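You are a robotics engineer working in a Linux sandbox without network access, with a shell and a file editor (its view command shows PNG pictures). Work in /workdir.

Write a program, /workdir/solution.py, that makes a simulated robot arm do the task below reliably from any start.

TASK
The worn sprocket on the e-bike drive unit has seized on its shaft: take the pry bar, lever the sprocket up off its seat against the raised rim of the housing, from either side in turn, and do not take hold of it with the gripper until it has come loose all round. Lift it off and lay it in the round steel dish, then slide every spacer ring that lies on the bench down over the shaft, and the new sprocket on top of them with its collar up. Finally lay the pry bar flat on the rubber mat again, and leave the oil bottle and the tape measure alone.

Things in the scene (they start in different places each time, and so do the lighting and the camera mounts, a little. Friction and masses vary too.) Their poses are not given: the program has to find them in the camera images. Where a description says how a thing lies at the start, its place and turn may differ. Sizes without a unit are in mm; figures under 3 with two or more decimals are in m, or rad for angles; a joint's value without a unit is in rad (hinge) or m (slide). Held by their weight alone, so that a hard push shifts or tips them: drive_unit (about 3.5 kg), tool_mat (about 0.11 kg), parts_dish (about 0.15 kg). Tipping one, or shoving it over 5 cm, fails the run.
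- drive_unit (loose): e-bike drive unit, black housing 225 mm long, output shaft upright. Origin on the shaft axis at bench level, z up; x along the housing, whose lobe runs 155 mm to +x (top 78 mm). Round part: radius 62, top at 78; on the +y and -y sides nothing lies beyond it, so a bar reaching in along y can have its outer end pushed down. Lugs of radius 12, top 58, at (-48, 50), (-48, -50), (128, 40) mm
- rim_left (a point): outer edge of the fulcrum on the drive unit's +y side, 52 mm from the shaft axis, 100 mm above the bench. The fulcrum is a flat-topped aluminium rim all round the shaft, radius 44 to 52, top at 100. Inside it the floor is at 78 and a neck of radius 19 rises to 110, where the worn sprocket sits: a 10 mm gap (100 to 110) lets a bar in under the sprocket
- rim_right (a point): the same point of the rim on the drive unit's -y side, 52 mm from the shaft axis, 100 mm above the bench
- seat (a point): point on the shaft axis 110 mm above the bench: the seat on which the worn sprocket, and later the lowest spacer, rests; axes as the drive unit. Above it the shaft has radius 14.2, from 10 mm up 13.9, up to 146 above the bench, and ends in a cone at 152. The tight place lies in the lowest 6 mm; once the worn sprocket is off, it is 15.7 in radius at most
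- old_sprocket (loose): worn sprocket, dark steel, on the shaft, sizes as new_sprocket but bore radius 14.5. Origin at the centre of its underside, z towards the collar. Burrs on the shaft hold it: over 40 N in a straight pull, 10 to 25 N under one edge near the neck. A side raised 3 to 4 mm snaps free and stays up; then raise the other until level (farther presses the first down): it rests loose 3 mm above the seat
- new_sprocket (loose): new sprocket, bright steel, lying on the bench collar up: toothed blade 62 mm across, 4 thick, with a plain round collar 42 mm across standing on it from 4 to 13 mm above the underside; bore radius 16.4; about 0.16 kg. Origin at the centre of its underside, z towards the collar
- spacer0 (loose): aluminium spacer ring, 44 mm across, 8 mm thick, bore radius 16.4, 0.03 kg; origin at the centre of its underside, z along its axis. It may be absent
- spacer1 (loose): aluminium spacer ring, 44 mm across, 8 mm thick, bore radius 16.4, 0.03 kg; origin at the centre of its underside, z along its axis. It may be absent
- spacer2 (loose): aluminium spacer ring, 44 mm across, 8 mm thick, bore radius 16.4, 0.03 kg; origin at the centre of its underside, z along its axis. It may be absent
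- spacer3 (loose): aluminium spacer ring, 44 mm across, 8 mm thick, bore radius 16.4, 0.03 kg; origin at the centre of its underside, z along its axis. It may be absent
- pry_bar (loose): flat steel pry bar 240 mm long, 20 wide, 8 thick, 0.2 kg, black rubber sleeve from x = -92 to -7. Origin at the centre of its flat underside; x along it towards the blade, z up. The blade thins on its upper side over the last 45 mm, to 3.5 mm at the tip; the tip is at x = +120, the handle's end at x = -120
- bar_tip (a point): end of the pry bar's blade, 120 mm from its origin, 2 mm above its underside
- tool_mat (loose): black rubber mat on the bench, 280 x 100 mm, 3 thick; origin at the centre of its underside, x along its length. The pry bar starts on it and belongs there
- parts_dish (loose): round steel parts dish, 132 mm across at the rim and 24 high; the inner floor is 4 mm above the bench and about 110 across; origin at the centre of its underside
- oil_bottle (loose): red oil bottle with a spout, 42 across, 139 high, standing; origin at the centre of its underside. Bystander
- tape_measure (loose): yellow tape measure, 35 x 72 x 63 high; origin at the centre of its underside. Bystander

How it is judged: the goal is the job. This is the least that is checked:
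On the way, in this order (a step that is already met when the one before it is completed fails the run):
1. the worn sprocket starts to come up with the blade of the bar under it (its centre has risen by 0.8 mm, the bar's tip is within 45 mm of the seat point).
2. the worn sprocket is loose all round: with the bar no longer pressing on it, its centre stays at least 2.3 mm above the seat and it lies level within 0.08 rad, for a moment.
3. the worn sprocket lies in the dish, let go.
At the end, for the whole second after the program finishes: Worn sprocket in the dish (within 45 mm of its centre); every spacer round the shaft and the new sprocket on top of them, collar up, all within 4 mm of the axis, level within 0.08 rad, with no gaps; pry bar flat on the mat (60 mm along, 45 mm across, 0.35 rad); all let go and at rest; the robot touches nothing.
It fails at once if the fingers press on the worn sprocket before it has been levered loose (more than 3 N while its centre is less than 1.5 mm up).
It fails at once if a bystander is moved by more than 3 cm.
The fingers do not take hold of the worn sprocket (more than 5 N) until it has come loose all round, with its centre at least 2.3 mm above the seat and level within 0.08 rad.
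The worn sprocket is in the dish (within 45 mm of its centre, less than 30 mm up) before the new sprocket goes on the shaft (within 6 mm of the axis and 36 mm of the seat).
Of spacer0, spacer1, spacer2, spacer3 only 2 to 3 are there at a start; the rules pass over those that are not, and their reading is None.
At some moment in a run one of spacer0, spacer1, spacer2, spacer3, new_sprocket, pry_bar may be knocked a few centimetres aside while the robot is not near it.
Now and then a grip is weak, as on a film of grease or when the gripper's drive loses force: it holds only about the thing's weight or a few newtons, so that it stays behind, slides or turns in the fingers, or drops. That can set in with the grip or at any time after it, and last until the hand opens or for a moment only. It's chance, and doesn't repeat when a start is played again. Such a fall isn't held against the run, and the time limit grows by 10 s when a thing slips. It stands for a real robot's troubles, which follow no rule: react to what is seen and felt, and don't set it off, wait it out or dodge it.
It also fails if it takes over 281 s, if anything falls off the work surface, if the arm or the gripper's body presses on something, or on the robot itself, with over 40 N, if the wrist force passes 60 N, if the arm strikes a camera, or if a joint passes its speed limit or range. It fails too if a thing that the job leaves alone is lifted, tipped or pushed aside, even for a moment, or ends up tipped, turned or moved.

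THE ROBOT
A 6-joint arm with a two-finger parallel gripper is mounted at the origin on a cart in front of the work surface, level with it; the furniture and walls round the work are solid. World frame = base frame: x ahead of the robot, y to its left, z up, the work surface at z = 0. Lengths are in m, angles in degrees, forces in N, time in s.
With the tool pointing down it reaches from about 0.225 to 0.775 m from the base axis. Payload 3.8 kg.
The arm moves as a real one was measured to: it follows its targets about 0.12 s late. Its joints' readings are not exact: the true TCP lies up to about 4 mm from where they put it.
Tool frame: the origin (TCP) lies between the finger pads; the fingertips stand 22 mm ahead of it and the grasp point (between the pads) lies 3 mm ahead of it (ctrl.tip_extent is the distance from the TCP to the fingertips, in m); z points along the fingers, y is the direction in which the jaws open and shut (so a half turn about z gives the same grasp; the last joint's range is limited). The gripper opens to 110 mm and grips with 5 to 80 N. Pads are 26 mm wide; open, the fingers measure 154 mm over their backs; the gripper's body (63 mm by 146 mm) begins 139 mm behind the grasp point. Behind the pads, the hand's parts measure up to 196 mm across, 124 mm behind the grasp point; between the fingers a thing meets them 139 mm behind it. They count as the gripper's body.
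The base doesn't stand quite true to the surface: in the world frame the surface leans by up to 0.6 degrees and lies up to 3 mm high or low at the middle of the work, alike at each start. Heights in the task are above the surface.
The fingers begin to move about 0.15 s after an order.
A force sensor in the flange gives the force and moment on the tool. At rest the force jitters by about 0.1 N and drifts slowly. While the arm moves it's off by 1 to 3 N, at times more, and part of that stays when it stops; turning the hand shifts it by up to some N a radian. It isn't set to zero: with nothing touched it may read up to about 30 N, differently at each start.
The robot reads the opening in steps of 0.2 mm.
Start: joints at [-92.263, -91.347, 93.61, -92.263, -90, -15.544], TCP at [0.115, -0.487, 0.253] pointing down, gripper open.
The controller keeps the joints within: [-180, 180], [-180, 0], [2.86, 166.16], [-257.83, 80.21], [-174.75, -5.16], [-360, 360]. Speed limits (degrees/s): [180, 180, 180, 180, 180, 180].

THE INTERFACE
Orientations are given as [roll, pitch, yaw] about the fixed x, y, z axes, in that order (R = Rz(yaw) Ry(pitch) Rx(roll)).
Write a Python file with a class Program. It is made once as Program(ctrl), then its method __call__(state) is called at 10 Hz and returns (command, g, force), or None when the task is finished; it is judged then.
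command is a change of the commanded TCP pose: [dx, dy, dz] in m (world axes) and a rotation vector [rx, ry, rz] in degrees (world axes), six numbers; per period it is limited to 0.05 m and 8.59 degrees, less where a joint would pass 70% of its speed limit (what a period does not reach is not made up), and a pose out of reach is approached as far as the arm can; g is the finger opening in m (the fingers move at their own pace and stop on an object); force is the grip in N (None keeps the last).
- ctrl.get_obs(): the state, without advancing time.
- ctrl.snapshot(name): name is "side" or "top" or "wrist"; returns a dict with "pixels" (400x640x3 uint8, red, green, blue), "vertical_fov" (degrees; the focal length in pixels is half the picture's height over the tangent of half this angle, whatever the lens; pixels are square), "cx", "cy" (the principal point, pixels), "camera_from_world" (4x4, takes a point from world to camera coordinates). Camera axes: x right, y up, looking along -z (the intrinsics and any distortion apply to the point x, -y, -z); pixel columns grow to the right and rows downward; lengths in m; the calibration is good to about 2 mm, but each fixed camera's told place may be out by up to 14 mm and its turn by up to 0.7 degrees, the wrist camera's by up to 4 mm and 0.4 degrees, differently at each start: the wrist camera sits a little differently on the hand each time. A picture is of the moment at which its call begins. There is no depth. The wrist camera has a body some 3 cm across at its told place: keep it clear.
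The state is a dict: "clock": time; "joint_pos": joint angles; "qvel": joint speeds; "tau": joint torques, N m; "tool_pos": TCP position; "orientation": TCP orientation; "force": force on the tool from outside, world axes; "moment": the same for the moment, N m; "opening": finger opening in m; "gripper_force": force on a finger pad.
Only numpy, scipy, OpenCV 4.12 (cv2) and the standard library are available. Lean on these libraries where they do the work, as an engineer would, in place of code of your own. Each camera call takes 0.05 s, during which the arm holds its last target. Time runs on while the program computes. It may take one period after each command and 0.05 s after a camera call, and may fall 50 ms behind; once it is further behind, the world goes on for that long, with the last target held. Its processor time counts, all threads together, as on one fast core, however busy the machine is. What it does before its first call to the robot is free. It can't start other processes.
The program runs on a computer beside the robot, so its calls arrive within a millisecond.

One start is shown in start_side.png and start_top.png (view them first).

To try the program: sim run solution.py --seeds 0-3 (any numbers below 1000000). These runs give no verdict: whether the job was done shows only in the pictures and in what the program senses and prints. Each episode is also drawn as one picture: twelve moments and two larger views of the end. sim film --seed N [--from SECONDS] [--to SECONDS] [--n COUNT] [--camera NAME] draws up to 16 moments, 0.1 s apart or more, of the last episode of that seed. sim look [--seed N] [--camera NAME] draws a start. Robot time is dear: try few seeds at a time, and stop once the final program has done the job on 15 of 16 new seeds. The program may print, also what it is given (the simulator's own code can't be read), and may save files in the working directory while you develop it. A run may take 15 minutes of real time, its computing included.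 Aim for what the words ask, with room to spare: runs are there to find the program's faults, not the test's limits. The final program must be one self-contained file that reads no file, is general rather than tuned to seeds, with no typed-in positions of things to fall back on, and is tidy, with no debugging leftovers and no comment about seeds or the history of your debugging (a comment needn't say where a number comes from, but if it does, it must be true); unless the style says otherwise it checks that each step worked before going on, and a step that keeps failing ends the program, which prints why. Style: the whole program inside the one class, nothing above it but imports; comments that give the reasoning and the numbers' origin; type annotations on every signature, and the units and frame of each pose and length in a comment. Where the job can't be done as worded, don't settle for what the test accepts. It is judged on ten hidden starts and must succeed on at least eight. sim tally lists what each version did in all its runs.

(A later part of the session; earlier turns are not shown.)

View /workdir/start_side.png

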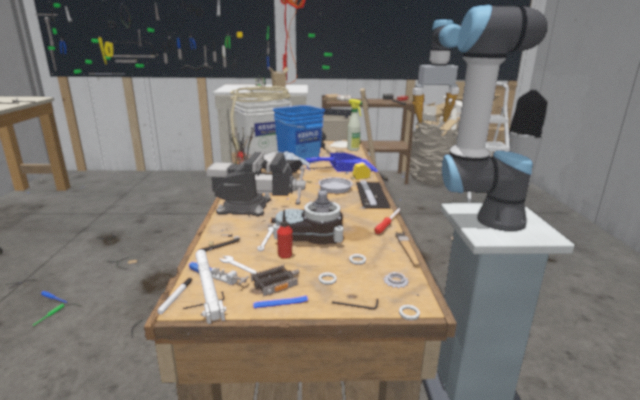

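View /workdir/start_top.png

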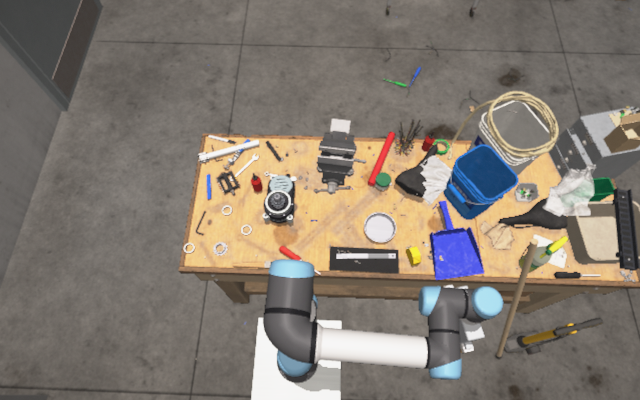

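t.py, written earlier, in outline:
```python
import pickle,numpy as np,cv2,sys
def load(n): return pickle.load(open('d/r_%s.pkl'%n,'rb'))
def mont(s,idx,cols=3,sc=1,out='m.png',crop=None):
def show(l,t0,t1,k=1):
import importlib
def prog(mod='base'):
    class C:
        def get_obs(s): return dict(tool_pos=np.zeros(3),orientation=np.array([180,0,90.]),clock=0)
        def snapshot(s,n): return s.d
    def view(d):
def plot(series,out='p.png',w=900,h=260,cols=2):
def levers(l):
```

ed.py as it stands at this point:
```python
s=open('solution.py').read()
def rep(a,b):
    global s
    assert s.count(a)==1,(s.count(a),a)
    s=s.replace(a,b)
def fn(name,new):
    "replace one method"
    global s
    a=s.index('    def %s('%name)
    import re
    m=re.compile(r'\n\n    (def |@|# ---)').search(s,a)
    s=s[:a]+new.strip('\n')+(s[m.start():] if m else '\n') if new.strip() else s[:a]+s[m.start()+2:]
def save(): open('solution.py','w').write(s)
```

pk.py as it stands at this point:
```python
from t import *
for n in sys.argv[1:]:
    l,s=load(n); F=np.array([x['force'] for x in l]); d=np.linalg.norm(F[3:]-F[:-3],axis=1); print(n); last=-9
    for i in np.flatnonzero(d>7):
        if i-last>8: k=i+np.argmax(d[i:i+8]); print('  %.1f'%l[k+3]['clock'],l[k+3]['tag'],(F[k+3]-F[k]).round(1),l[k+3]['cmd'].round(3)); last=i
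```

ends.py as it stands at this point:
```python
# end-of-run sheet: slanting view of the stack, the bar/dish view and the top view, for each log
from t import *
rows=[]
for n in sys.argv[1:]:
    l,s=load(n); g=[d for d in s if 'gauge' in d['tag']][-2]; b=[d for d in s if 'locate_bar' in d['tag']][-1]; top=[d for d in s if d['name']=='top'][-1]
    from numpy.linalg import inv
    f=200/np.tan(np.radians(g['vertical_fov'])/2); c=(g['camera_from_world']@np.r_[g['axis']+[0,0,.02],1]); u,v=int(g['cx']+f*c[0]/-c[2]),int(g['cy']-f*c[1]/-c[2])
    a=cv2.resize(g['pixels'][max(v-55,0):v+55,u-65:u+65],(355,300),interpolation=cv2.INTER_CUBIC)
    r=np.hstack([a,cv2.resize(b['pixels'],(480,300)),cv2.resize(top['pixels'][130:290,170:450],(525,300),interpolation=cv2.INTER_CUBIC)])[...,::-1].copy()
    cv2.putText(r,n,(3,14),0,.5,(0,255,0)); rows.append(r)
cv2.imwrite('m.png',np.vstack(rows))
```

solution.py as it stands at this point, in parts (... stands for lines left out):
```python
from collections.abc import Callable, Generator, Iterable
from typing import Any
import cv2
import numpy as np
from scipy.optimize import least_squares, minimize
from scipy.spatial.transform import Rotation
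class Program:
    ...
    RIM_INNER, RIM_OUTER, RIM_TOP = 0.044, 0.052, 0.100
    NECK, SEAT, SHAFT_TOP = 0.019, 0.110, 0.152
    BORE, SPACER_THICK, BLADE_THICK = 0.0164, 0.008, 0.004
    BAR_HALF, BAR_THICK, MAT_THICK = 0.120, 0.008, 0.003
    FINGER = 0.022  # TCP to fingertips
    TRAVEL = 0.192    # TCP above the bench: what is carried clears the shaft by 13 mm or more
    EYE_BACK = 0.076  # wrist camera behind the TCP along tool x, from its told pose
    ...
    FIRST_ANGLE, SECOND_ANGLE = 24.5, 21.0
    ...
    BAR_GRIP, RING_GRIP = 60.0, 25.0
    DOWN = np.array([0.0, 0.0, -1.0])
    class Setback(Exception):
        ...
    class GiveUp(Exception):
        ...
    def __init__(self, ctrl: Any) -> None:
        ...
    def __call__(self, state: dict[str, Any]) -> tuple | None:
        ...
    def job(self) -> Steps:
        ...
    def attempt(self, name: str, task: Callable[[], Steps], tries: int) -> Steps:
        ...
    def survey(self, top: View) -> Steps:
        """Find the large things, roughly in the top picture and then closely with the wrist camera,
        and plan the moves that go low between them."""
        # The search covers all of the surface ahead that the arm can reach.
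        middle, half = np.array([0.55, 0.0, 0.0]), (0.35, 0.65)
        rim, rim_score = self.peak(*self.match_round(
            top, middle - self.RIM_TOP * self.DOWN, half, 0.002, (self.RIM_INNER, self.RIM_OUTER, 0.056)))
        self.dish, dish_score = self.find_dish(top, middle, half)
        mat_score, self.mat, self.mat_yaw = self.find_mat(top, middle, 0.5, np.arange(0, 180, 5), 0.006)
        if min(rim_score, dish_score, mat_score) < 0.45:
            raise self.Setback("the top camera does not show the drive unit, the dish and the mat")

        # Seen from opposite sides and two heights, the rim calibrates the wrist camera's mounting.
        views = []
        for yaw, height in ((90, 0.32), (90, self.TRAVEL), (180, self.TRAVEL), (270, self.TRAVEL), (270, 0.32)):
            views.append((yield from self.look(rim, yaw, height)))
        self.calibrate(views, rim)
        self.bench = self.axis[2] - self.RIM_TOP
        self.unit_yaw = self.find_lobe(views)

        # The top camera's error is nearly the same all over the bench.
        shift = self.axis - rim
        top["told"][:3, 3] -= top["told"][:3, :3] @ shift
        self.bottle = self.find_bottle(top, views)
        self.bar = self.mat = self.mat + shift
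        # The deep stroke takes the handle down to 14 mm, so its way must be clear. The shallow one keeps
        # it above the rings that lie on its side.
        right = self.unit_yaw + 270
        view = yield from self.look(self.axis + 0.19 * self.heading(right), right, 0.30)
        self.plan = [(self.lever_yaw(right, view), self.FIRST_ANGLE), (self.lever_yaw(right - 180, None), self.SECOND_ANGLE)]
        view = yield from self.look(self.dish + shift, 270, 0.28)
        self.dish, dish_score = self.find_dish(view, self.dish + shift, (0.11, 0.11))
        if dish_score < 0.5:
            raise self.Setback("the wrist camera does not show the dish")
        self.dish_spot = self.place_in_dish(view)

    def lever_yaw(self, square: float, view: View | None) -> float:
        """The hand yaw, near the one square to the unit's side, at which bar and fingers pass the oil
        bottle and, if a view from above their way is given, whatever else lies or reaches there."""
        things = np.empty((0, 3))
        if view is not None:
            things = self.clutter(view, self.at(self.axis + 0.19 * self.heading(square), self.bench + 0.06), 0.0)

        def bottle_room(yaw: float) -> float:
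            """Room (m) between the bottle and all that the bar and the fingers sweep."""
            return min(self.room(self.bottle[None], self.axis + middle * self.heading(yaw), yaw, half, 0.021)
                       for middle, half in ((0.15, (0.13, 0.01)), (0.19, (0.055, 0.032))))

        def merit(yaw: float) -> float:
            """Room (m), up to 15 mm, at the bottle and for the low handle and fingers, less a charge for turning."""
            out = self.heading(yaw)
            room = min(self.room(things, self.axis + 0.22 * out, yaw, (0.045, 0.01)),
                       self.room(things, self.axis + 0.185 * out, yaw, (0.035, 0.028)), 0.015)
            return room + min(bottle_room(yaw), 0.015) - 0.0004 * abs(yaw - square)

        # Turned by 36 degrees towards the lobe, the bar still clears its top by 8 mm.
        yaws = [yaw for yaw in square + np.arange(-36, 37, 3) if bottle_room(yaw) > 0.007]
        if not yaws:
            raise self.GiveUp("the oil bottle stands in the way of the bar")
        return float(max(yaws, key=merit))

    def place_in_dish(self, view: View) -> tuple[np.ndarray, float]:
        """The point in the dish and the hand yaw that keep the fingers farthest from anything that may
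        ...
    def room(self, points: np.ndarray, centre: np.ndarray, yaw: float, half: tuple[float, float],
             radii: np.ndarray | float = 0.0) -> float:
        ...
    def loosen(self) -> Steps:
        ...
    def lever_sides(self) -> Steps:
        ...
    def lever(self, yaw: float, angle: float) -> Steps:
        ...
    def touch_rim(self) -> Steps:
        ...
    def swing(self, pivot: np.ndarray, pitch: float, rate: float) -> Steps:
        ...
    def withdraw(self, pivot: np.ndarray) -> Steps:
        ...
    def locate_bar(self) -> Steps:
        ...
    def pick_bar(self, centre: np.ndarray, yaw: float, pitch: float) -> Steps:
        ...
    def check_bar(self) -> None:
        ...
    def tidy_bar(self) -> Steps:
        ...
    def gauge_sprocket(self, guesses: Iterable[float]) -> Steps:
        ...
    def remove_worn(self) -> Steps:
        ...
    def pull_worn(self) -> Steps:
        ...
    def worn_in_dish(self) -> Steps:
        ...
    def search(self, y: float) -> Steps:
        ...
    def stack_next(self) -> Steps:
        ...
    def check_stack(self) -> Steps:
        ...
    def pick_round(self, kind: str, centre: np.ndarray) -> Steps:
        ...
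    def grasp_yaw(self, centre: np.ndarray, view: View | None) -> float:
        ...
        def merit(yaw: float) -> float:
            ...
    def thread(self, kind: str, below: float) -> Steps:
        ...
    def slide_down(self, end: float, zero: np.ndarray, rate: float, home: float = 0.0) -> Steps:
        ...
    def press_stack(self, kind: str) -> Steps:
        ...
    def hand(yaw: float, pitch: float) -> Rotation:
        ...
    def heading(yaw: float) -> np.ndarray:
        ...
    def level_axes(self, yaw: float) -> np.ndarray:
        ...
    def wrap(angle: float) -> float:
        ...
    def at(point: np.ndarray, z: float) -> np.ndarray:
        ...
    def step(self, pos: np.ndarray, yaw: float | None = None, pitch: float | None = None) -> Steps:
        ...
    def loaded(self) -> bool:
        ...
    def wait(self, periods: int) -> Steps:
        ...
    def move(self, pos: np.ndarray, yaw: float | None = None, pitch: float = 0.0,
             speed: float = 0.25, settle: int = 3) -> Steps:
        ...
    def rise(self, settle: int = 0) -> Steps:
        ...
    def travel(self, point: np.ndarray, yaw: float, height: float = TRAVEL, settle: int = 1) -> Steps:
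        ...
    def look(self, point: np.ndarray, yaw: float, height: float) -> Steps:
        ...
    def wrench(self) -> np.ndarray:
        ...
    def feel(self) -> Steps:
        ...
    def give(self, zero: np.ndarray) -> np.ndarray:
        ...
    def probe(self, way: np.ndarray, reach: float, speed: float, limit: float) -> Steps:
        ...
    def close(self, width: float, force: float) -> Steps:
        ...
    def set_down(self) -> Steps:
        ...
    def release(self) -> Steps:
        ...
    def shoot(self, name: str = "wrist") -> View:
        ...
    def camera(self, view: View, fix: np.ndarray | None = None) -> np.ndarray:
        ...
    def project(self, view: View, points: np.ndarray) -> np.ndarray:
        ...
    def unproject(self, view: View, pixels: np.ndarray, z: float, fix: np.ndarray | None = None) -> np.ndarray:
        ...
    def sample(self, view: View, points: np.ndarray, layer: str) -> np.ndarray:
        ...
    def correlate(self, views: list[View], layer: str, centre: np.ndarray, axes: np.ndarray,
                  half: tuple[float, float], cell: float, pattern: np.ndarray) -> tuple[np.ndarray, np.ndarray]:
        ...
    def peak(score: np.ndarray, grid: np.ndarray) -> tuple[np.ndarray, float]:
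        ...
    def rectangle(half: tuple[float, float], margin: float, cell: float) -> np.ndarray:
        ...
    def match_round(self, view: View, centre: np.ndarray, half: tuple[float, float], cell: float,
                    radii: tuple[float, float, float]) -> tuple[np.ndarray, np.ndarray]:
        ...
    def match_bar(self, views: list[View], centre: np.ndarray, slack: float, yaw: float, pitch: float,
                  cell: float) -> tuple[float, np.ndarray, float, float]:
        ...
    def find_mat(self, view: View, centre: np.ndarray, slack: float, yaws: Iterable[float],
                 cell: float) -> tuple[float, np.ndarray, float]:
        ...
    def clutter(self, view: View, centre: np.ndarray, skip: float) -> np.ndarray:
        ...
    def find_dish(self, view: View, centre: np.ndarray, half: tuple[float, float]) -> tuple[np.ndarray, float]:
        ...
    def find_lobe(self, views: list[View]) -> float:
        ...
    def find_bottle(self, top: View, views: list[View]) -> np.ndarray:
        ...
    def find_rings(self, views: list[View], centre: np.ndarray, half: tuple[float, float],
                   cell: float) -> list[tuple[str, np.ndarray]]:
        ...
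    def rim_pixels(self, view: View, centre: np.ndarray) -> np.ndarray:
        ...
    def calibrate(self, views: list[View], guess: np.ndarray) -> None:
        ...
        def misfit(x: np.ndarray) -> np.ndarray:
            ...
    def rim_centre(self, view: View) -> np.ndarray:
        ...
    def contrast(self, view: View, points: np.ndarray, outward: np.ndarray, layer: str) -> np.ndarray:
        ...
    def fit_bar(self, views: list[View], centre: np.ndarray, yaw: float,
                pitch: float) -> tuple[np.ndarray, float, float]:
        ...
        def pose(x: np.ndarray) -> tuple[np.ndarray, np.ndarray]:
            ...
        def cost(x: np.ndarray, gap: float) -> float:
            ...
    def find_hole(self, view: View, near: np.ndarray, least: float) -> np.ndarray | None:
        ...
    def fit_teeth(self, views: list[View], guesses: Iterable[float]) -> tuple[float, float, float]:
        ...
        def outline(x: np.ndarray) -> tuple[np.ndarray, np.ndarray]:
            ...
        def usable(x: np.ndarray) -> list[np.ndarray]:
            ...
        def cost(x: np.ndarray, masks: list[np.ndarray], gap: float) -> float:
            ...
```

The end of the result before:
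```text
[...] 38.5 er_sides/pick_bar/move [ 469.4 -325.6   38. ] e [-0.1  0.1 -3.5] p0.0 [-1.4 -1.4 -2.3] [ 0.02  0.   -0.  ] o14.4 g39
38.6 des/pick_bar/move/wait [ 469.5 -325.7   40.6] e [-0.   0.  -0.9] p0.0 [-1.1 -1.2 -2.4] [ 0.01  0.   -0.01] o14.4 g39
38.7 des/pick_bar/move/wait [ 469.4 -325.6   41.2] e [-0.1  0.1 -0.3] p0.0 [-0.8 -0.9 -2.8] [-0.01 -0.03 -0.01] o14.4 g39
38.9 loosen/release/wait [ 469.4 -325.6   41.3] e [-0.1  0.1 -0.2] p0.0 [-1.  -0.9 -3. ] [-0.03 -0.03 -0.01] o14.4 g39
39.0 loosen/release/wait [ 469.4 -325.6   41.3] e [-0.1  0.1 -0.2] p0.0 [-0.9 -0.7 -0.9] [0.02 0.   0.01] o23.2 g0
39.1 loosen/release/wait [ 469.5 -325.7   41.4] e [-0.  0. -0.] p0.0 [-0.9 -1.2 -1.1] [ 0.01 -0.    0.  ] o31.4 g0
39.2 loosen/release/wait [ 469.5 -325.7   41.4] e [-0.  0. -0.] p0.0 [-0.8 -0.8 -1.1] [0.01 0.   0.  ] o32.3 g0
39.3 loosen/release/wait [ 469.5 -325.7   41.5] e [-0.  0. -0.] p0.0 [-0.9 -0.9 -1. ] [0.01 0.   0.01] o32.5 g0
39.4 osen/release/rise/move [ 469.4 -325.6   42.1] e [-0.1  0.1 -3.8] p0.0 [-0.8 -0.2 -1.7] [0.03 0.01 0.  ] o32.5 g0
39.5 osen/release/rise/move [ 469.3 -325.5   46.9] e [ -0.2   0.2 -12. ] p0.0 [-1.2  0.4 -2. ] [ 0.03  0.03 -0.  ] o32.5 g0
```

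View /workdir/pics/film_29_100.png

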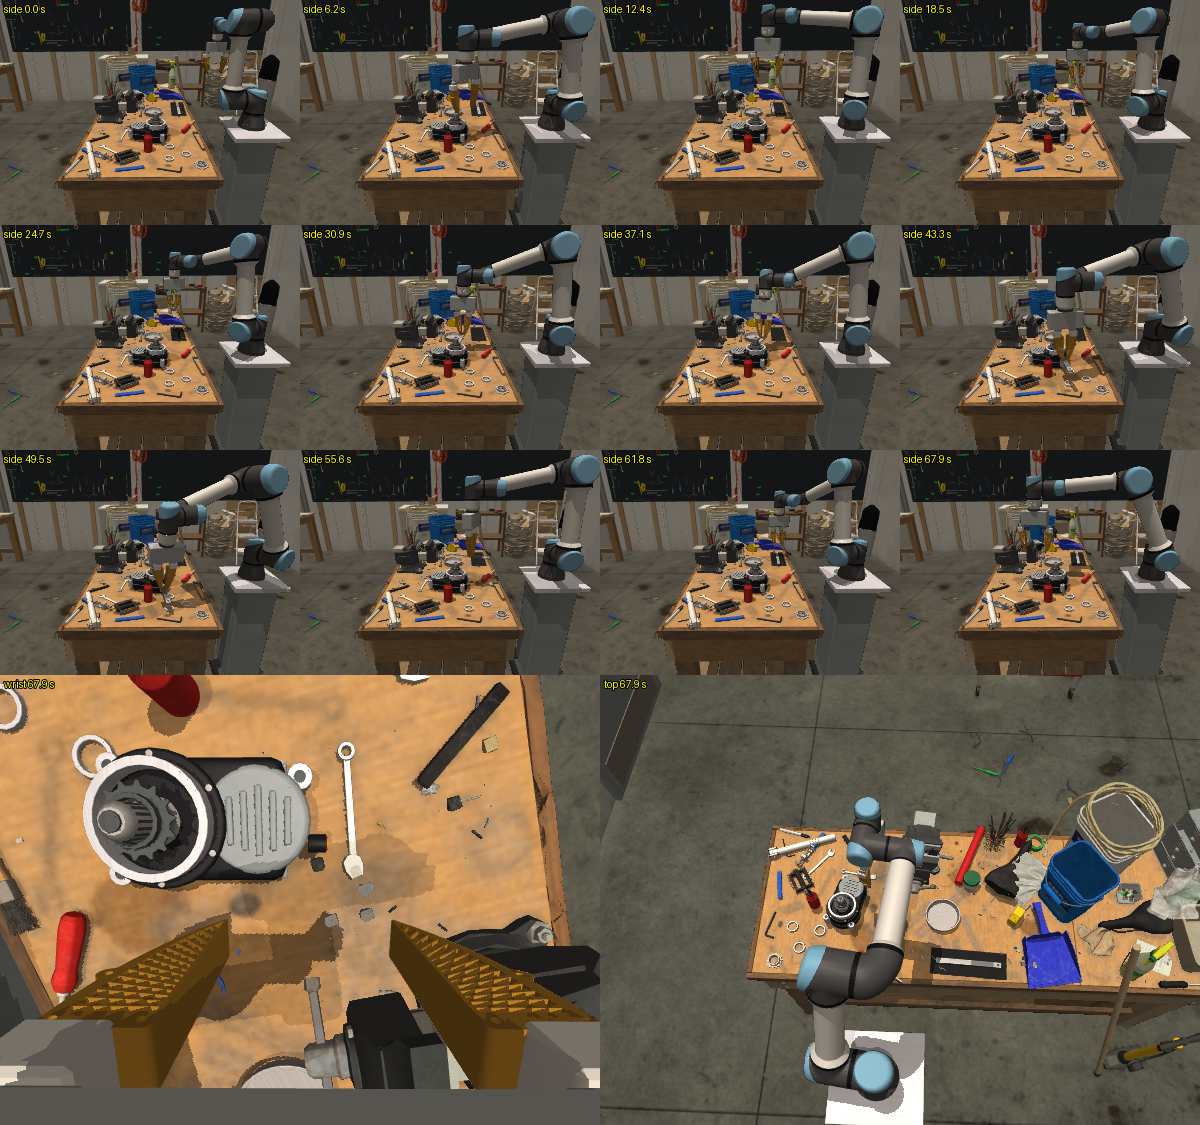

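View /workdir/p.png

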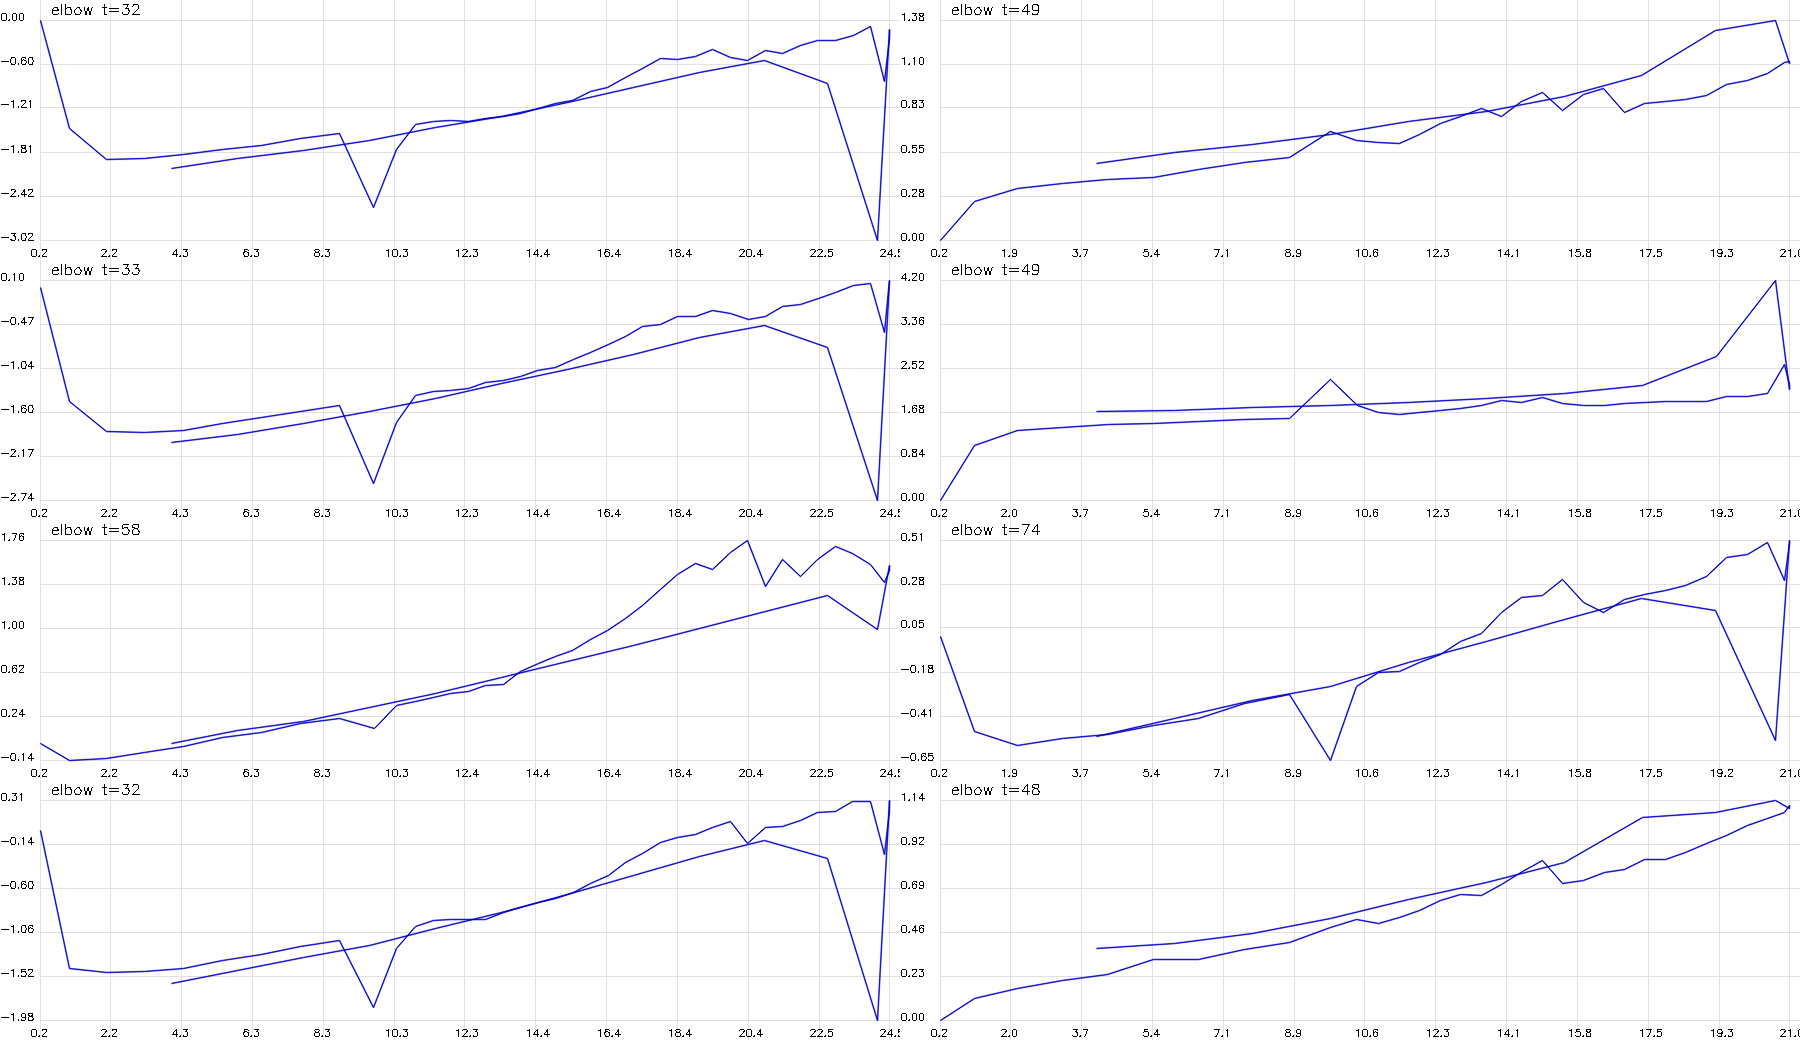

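```bash
cd /workdir && cat > ik.py <<'E'
from t import *
from scipy.spatial.transform import Rotation as R
import glob
def elbow(p,Rm,L):
    w=p-L*Rm[:,2]   # wrist-2/3 crossing
    rho=np.hypot(*w[:2]); a=np.arctan2(w[1],w[0])-np.arcsin(.1333/rho); n=np.array([-np.sin(a),np.cos(a),0])
    k=np.cross(n,Rm[:,2]); k/=np.linalg.norm(k); 
    if k[0]*np.cos(a)+k[1]*np.sin(a)<0: k=-k
    q=w-.0997*k-.1333*n-[0,0,.1625]; D=np.linalg.norm(q)
    return D,np.degrees(np.arccos(np.clip((D*D-.425**2-.3922**2)/(2*.425*.3922),-1,1)))
l,s=load('19679')
from scipy.optimize import minimize_scalar
X=l[::7]; f=lambda L:np.mean([(elbow(x['tool_pos'],R.from_euler('xyz',x['orientation'],degrees=True).as_matrix(),L)[1]-x['joint_pos'][2])**2 for x in X])
r=minimize_scalar(f,bounds=(.2,.6)); L=r.x; print(L,r.fun)
for n in glob.glob('d/r_[0-9]*.pkl'):
    l,s=load(n[4:9]); k=min(l,key=lambda x:x['joint_pos'][2]); lv=[x for x in l if 'lever/' in x['tag']]
    print(n,k['joint_pos'][2].round(),k['tag'][-30:],k['tool_pos'].round(2), min([x['joint_pos'][2] for x in lv],default=0).__round__())
hd=lambda y:np.array([np.cos(np.radians(y)),np.sin(np.radians(y)),0])
def stroke(ax,yaw,ang):
    o=hd(yaw); piv=np.r_[ax,.1]+.052*o; p=piv+R.from_rotvec(hd(yaw+90)*ang,degrees=True).apply(.111*o+[0,0,.022])
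    Rm=R.from_euler('xyz',[180,ang,yaw],degrees=True).as_matrix(); return elbow(p,Rm,L)
for ax in ((.55,.2),(.6,.1),(.6,.2),(.62,.22),(.6,.25)):
    print(ax,'left',[(y,round(stroke(ax,y,21)[1])) for y in range(44,120,10)],'\n      right',[(y,round(stroke(ax,y,24.5)[1])) for y in range(266,330,10)])
E
python3 ik.py
```

```text
0.31840555070633936 0.00029117230192960184
d/r_01423.pkl 42.0 survey/look/travel/move/wait [ 0.59 -0.45  0.28] 89
d/r_02161.pkl 42.0 t/search/look/travel/move/wait [0.56 0.43 0.32] 59
d/r_07944.pkl 51.0 survey/look/travel/move/wait [ 0.53 -0.47  0.28] 84
d/r_05397.pkl 39.0 survey/look/travel/move/wait [ 0.59 -0.45  0.28] 60
d/r_05002.pkl 49.0 survey/look/travel/move/wait [ 0.64 -0.32  0.28] 84
d/r_12168.pkl 51.0 t/search/look/travel/move/wait [0.56 0.37 0.32] 71
d/r_03472.pkl 54.0 survey/look/travel/move/wait [ 0.63 -0.31  0.28] 85
d/r_09032.pkl 45.0 survey/look/travel/move/wait [ 0.54 -0.49  0.28] 62
d/r_02858.pkl 46.0 t/search/look/travel/move/wait [0.56 0.41 0.32] 76
d/r_04823.pkl 58.0 survey/look/travel/move/wait [ 0.59 -0.33  0.28] 95
d/r_12287.pkl 62.0 survey/look/travel/move/wait [ 0.59 -0.29  0.28] 78
d/r_06821.pkl 56.0 survey/look/travel/move/wait [ 0.63 -0.28  0.28] 91
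d/r_00406.pkl 56.0 survey/look/travel/move/wait [ 0.6  -0.34  0.28] 93
d/r_04444.pkl 76.0 survey/look/travel/move/wait [0.51 0.21 0.32] 0
d/r_19679.pkl 52.0 wait [0.75 0.12 0.19] 72
(0.55, 0.2) left [(44, 34), (54, 41), (64, 49), (74, 58), (84, 67), (94, 76), (104, 84), (114, 93)] 
      right [(266, 109), (276, 100), (286, 91), (296, 82), (306, 72), (316, 63), (326, 53)]
(0.6, 0.1) left [(44, 32), (54, 42), (64, 52), (74, 62), (84, 71), (94, 81), (104, 90), (114, 99)] 
      right [(266, 96), (276, 87), (286, 77), (296, 67), (306, 56), (316, 46), (326, 34)]
(0.6, 0.2) left [(44, 0), (54, 19), (64, 33), (74, 46), (84, 57), (94, 67), (104, 77), (114, 87)] 
      right [(266, 101), (276, 92), (286, 82), (296, 71), (306, 60), (316, 48), (326, 35)]
(0.62, 0.22) left [(44, 0), (54, 0), (64, 16), (74, 34), (84, 48), (94, 60), (104, 71), (114, 81)] 
      right [(266, 98), (276, 89), (286, 78), (296, 67), (306, 55), (316, 41), (326, 24)]
(0.6, 0.25) left [(44, 0), (54, 0), (64, 15), (74, 33), (84, 47), (94, 58), (104, 69), (114, 79)] 
      right [(266, 102), (276, 93), (286, 83), (296, 72), (306, 61), (316, 48), (326, 34)]
```

```bash
cd /workdir && cat > e1.py <<'E'
from ed import *
rep('''        # Turned by 36 degrees towards the lobe, the bar still clears its top by 8 mm.
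        yaws = [yaw for yaw in square + np.arange(-36, 37, 3) if bottle_room(yaw) > 0.007]
''','''        # 54 degrees from the lobe's direction the bar still clears its top by 8 mm. At the end of a stroke
        # the wrist is 0.28 m out from the shaft; within 0.85 m of the base the elbow stays bent by 30 degrees.
        yaws = [yaw for yaw in square + np.arange(-45, 46, 3)
                if bottle_room(yaw) > 0.007 and abs(self.wrap(yaw - self.unit_yaw)) > 53
                and np.hypot(*(self.axis + 0.28 * self.heading(yaw))[:2]) < 0.85]
''')
rep('''        self.plan = [(self.lever_yaw(right, view), self.FIRST_ANGLE), (self.lever_yaw(right - 180, None), self.SECOND_ANGLE)]
''','''        self.plan = [(self.lever_yaw(right, view), self.FIRST_ANGLE),
                     (self.lever_yaw(right - 180, None), self.SECOND_ANGLE)]
''')
save()
E
python3 e1.py; cat solution.py harness.py > dev.py; sim run dev.py --seeds 100,139,12,129 2>&1 | tail -80
```

```text
seed 100: ran (158.55 s, 1.2 s of it while the program computed)
  peaks (forces smoothed over 0.04 s; joint_speed as a share of its limit): {'wrist_N': 14.86, 'joint_speed': 0.66}
  printed:
    log d/r_12287.pkl
    Done: 3 spacers and the new sprocket are on the shaft.
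seed 139: ran (165.16 s, 1.46 s of it while the program computed)
  peaks (forces smoothed over 0.04 s; joint_speed as a share of its limit): {'wrist_N': 15.46, 'joint_speed': 0.59}
  printed:
    log d/r_01956.pkl
    Done: 2 spacers and the new sprocket are on the shaft.
seed 12: ran (172.62 s, 1.47 s of it while the program computed)
  peaks (forces smoothed over 0.04 s; joint_speed as a share of its limit): {'wrist_N': 13.71, 'joint_speed': 0.61}
  printed:
    log d/r_04444.pkl
    99 s, spacer over the shaft: the grip has gone weak
    128 s, stacking: the grip has gone weak
    Done: 3 spacers and the new sprocket are on the shaft.
seed 129: ran (171.4 s, 1.65 s of it while the program computed)
  peaks (forces smoothed over 0.04 s; joint_speed as a share of its limit): {'wrist_N': 17.88, 'joint_speed': 0.62}
  printed:
    log d/r_00062.pkl
    149 s, pry bar: the hand ran into something
    Done: 2 spacers and the new sprocket are on the shaft.
seed 12 drawn, picture: /workdir/pics/film_33_12.png
seed 100 drawn, picture: /workdir/pics/film_33_100.png
seed 129 drawn, picture: /workdir/pics/film_33_129.png
seed 139 drawn, picture: /workdir/pics/film_33_139.png
4 run
```

```bash
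cd /workdir && tail -22 d/r_00062.txt | cut -c1-150; python3 pk.py 00062 04444 01956 12287; python3 -c "
from t import *
l,s=load('00062'); show(l,146.5,150)"; grep -h -E "lever_yaw|gauge|survey" d/r_{12287,01956,04444,00062}.txt | cut -c1-130; python3 ends.py 12287 01956 04444 00062 05002 06821 02858
```

View /workdir/m.png

```text
124.3 find_rings ((sprocket [599.  365.8   1. ]))
124.3 grasp_yaw 142.5
128.5 probe  [599.4 365.7  24.5]
129.2 close (0.042) None 0.03914
129.8 pick_round (sprocket) 0.0266
134.2 slide_down (0.1693) 0.1689 [549.3 126.8 168.9]
135.1 slide_down (0.1573) 0.1572 [549.3 126.8 157.2]
136.3 slide_down (0.1483) 0.1514 [549.3 126.8 151.6]
137.3 thread (sprocket) None
141.2 gauge_sprocket  (0.01495 0.005142 0.6529)
143.9 find_mat (0.9339 [ 431.7 -279.6   -4. ] 96)
146.4 locate_bar  ([ 537.4 -245.6    5.6] 94.97 -0.3986)
151.5 find_mat (0.901 [ 429.7 -279.8   -4. ] 96)
153.7 locate_bar  ([ 537.4 -246.     4.8] 94.89 0.4683)
158.3 probe  [ 539.3 -267.9   23.3]
159.0 close (0.02) None 0.01672
159.0 find_hole [325000 334000]
159.6 find_hole [325000 334000]
164.5 probe  [ 431.9 -301.6   26.5]
166.0 set_down  None
167.2 find_mat (0.9355 [ 431.7 -279.6   -4. ] 96)
169.4 locate_bar  ([ 429.5 -279.1    8.7] 95.99 -0.8608)
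00062
  22.1 loosen/lever_sides/pick_bar/probe [-2.   2.4  8.1] [  0.432  -0.311   0.026 279.216   0.   ]
  61.1 loosen/lever_sides/set_down/probe [-5.4  5.4 14.2] [  0.434  -0.302   0.026 276.      0.   ]
  71.0 remove_worn/pull_worn/probe [-2.3 -0.1  8. ] [  0.549   0.127   0.121 180.      0.   ]
  93.5 stack_next/pick_round/probe [-1.8  0.1  7.2] [  0.512   0.275   0.02  180.      0.   ]
  109.3 stack_next/pick_round/probe [-3.7 -1.3 12.1] [  0.395   0.329   0.02  180.      0.   ]
  118.0 stack_next/thread/release/wait [ 1.  -0.2 -7.8] [  0.549   0.127   0.139 180.      0.   ]
  149.3 tidy_bar/pick_bar/move/wait [  3.6  -1.9 -14.6] [  0.54   -0.268   0.053 274.974   0.   ]
  164.5 tidy_bar/set_down/probe [-5.4  4.9 16.5] [  0.432  -0.302   0.027 276.      0.   ]
04444
  22.7 loosen/lever_sides/pick_bar/probe [-2.5  1.9 11. ] [  0.422  -0.287   0.026 270.082   0.   ]
  60.5 loosen/lever_sides/set_down/probe [-5.4  4.9 13.8] [  0.416  -0.281   0.026 271.      0.   ]
  70.2 remove_worn/pull_worn/move [ 3.1 -0.  -8.3] [  0.501   0.127   0.136 180.      0.   ]
  79.3 remove_worn/set_down/probe [-1.1  0.6  7.1] [  0.557  -0.23    0.032 180.      0.   ]
  92.0 stack_next/pick_round/probe [-4.  -1.9 12.2] [  0.46    0.362   0.02  180.      0.   ]
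  106.6 stack_next/thread/press_stack/release/rise/move [ 1.7 -1.5 -8.6] [  0.501   0.127   0.164 180.      0.   ]
  139.1 stack_next/pick_round/probe [-1.5 -0.5  7.9] [  0.596   0.266   0.02  180.      0.   ]
  161.2 stack_next/thread/slide_down [-1.9 -0.4  8.1] [  0.501   0.127   0.159 180.      0.   ]
01956
  22.5 loosen/lever_sides/pick_bar/close/wait [ 1.3 -1.2 -6.8] [  0.447  -0.245   0.026 262.341   0.   ]
  61.9 loosen/lever_sides/set_down/probe [-3.8  3.4 10.7] [  0.462  -0.24    0.026 265.      0.   ]
  72.1 remove_worn/pull_worn/move [ 2.8 -0.6 -7.2] [  0.612   0.192   0.136 180.      0.   ]
  94.5 stack_next/pick_round/probe [-4.2 -1.5 11.1] [  0.551   0.354   0.02  180.      0.   ]
  110.8 stack_next/pick_round/close/wait [  3.    1.6 -10.2] [  0.44    0.381   0.021 180.      0.   ]
  118.9 stack_next/thread/slide_down [-0.8 -0.2  7.5] [  0.612   0.192   0.138 180.      0.   ]
  129.8 stack_next/pick_round/probe [-4.3 -0.3 15.4] [  0.431   0.18    0.024 180.      0.   ]
  137.5 stack_next/thread/slide_down [-1.5  0.3  7.8] [  0.612   0.192   0.15  180.      0.   ]
  151.9 tidy_bar/pick_bar/probe [-1.9  1.6  7.7] [  0.503  -0.27    0.026 265.738   0.   ]
  158.0 tidy_bar/set_down/probe [-3.8  3.1 12.9] [  0.464  -0.24    0.026 265.      0.   ]
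12287
  61.3 loosen/lever_sides/set_down/probe [-4.9  4.6 14.3] [  0.407  -0.335   0.027 267.      0.   ]
  93.4 stack_next/pick_round/probe [-1.6 -0.3  7.4] [  0.511   0.248   0.021 142.5     0.   ]
  102.1 stack_next/thread/slide_down [-1.4 -0.3  7.1] [  0.58    0.162   0.13  180.      0.   ]
  109.0 stack_next/pick_round/probe [-3.3 -1.2 11.1] [  0.523   0.354   0.02  180.      0.   ]
  124.1 stack_next/pick_round/probe [-3.5 -1.9 10.7] [  0.44    0.318   0.02  180.      0.   ]
  131.9 stack_next/thread/slide_down [-1.5 -0.4  7.1] [  0.58    0.162   0.146 180.      0.   ]
  139.3 stack_next/pick_round/probe [-2.  -1.3  8.3] [  0.387   0.404   0.024 180.      0.   ]
  146.8 stack_next/thread/slide_down [-1.3  0.1  6.9] [  0.58    0.162   0.16  180.      0.   ]
146.9 r/pick_bar/travel/move [ 485.6 -329.9  258.3] e [-1.7 -2.   2.2] p0.0 [0. 0. 0.] [0. 0. 0.] o110.0 g0
147.0 r/pick_bar/travel/move [ 487.9 -327.4  255.5] e [-5.3 -6.3  6.8] p0.0 [-0.2 -0.7  0.7] [-0.05  0.03 -0.02] o100.9 g0
147.1 r/pick_bar/travel/move [ 493.3 -321.2  248.8] e [ -8.6 -10.3  11.1] p0.0 [-0.7 -1.5 -0.2] [-0.03  0.05 -0.03] o64.4 g0
147.2 r/pick_bar/travel/move [ 501.5 -311.8  238.5] e [-10.7 -12.9  13.7] p0.0 [ 0.7 -0.9 -0.4] [ 0.    0.02 -0.01] o43.1 g0
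147.3 r/pick_bar/travel/move [ 511.4 -300.3  226.1] e [-11.2 -13.4  14.4] p0.0 [-0.1 -0.  -0.3] [ 0.04 -0.03 -0.01] o40.3 g0
147.4 r/pick_bar/travel/move [ 521.3 -288.7  213.5] e [-10.1 -12.   12.8] p0.0 [ 0.   0.  -0.6] [ 0.1  -0.06 -0.03] o40.1 g0
147.5 r/pick_bar/travel/move [ 529.9 -278.6  202.6] e [-7.4 -8.6  9.3] p0.0 [ 0.2  0.5 -1.3] [ 0.13 -0.11 -0.02] o40.1 g0
147.6 r/pick_bar/travel/move [ 535.7 -271.5  195. ] e [-3.6 -4.   4.3] p0.0 [-0.5  0.4 -0.3] [ 0.16 -0.13 -0.03] o40.1 g0
147.7 k_bar/travel/move/wait [ 538.5 -268.3  191.6] e [-0.9 -0.8  0.9] p0.0 [-0.5  0.4 -1. ] [ 0.12 -0.09 -0.02] o40.1 g0
147.8 tidy_bar/pick_bar/move [ 539.2 -267.7  190.1] e [-0.1 -0.1  3.9] p0.0 [-0.5 -0.1  0.2] [ 0.06 -0.05 -0.02] o40.1 g0
147.9 tidy_bar/pick_bar/move [ 539.5 -267.7  185.2] e [ 0.2 -0.1 11.9] p0.0 [0.3 1.  2.4] [ 0.06 -0.06  0.  ] o40.1 g0
148.0 tidy_bar/pick_bar/move [ 539.6 -267.8  173.5] e [ 0.3 -0.2 19.3] p0.0 [0.4 0.4 1.5] [ 0.06 -0.05 -0.02] o40.1 g0
148.1 tidy_bar/pick_bar/move [ 539.7 -267.8  155.4] e [ 0.4 -0.3 23.9] p0.0 [-0.9 -0.   1.3] [ 0.06 -0.05 -0.02] o40.1 g0
148.2 tidy_bar/pick_bar/move [ 539.7 -267.8  133.9] e [ 0.3 -0.3 25. ] p0.0 [-0.6  1.2  1.1] [ 0.06 -0.06 -0.01] o40.1 g0
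148.3 tidy_bar/pick_bar/move [ 539.5 -267.7  111.9] e [ 0.2 -0.2 22.2] p0.0 [-0.3  0.6 -1.2] [ 0.06 -0.04 -0.  ] o40.1 g0
148.4 tidy_bar/pick_bar/move [ 539.4 -267.5   92.9] e [ 0.   0.  16.1] p0.0 [ 0.  -0.8 -1.8] [ 0.06 -0.03 -0.02] o40.1 g0
148.5 tidy_bar/pick_bar/move [ 539.2 -267.4   79.9] e [-0.2  0.1  7.5] p0.0 [-0.2  1.1 -1.5] [ 0.07 -0.03 -0.  ] o40.1 g0
148.6 tidy_bar/pick_bar/move [ 539.2 -267.4   73.3] e [-0.1  0.1  4.6] p0.0 [-0.5  0.2 -0.9] [ 0.06 -0.02 -0.03] o40.1 g0
148.7 tidy_bar/pick_bar/move [ 539.5 -267.6   68.3] e [ 0.1 -0.1  9.1] p0.0 [0.9 0.5 0.9] [ 0.04 -0.05 -0.01] o40.1 g0
148.8 tidy_bar/pick_bar/move [ 539.5 -267.6   59.7] e [ 0.2 -0.1 12.3] p0.0 [ 0.3 -0.5  0.8] [ 0.06 -0.04 -0.02] o40.1 g0
148.9 tidy_bar/pick_bar/move [ 539.4 -267.6   49. ] e [ 0. -0. 11.] p0.0 [ 0.  -0.  -0.4] [ 0.06 -0.03 -0.02] o40.1 g0
149.0 tidy_bar/pick_bar/move [ 539.7 -267.7   40.6] e [ 0.4 -0.2  6.3] p0.0 [-3.5  1.5 14.7] [0.53 0.5  0.03] o39.9 g10
149.1 tidy_bar/pick_bar/move [ 539.6 -267.6   39.6] e [ -0.1   0.1 -13.1] p0.0 [-0.1  0.2 -0.7] [ 0.27 -0.04  0.  ] o39.9 g9
149.2 bar/pick_bar/move/wait [ 539.7 -267.8   48.6] e [ 0.  -0.  -4.1] p0.0 [-0.4 -0.4  0.6] [ 0.03 -0.04 -0.02] o40.1 g0
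149.3 bar/pick_bar/move/wait [ 539.9 -267.9   52.1] e [ 0.2 -0.1 -0.5] p0.0 [ 0.1 -0.4  0.1] [ 0.05 -0.02 -0.01] o40.1 g0
149.4 bar/pick_bar/move/wait [ 539.8 -267.8   52.5] e [ 0.1 -0.  -0.1] p0.0 [-0.2 -0.  -0.6] [ 0.06 -0.02 -0.02] o40.1 g0
149.5 release/rise/move [ 539.6 -267.7   53.3] e [-0.1  0.1 -3.5] p0.0 [-0.1 -0.1 -1.1] [ 0.07 -0.01 -0.01] o40.1 g0
149.6 release/rise/move [ 539.5 -267.6   57.7] e [ -0.2   0.1 -11.1] p0.0 [-0.3  0.3 -2.1] [ 0.07 -0.01 -0.01] o40.1 g0
149.7 release/rise/move [ 539.5 -267.6   68.7] e [ -0.2   0.1 -18.5] p0.0 [-0.9  0.3 -2.4] [ 0.06 -0.01 -0.02] o40.1 g0
149.8 release/rise/move [ 539.7 -267.7   85.9] e [  0.    0.  -23.8] p0.0 [-0.1  0.9 -1.9] [ 0.05 -0.03 -0.02] o40.1 g0
149.9 release/rise/move [ 539.9 -267.9  107.5] e [  0.2  -0.1 -26.2] p0.0 [-0.3  1.4 -1. ] [ 0.06 -0.03 -0.  ] o40.1 g0
150.0 release/rise/move [ 540.  -267.9  130.7] e [  0.3  -0.2 -25.5] p0.0 [-0.1 -0.5 -0.7] [ 0.06 -0.03 -0.02] o40.1 g0
12.3 lever_yaw 254
12.3 lever_yaw 101
13.8 survey  None [580.2 161.2  97.8] -0.002193 -16 [619.2 280.2  -2.2] [ 585.2 -211.8    9.8] [ 1.3 -2.  -0.3  0.6 -2.1 -0.4]
66.6 gauge_sprocket  (0.002945 0.00299 0.5426)
151.2 gauge_sprocket  (0.02312 0.01101 0.776)
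12.5 lever_yaw 252
12.5 lever_yaw 75
13.9 survey  None [612.8 192.   99.2] -0.0008194 -15 [642.8  47.   -0.8] [ 621.8 -226.    11.2] [-0.4 -1.3 -0.3 -0.2 -7.1 -0.8]
67.0 gauge_sprocket  (0.00289 0.003188 0.6799)
142.0 gauge_sprocket  (0.01516 0.01116 0.8017)
12.1 lever_yaw 259
12.1 lever_yaw 79
13.6 survey  None [501.3 127.  100.2] 0.0002146 -11 [720.3 180.    0.2] [ 557.3 -230.    12.2] [ 1.9  1.8  0.3 -0.7  2.5  0.5]
65.5 gauge_sprocket  (0.002928 0.003479 0.6465)
165.7 gauge_sprocket  (0.02279 0.009393 0.7633)
12.2 lever_yaw 284
12.2 lever_yaw 104
13.7 survey  None [549.8 126.4  96. ] -0.003964 14 [621.8 272.4  -4. ] [ 617.8 -314.6    8. ] [ 0.2 -0.4 -0.1 -3.6  0.2  0. ]
65.9 gauge_sprocket  (0.002804 0.009074 0.4414)
141.2 gauge_sprocket  (0.01495 0.005142 0.6529)
```

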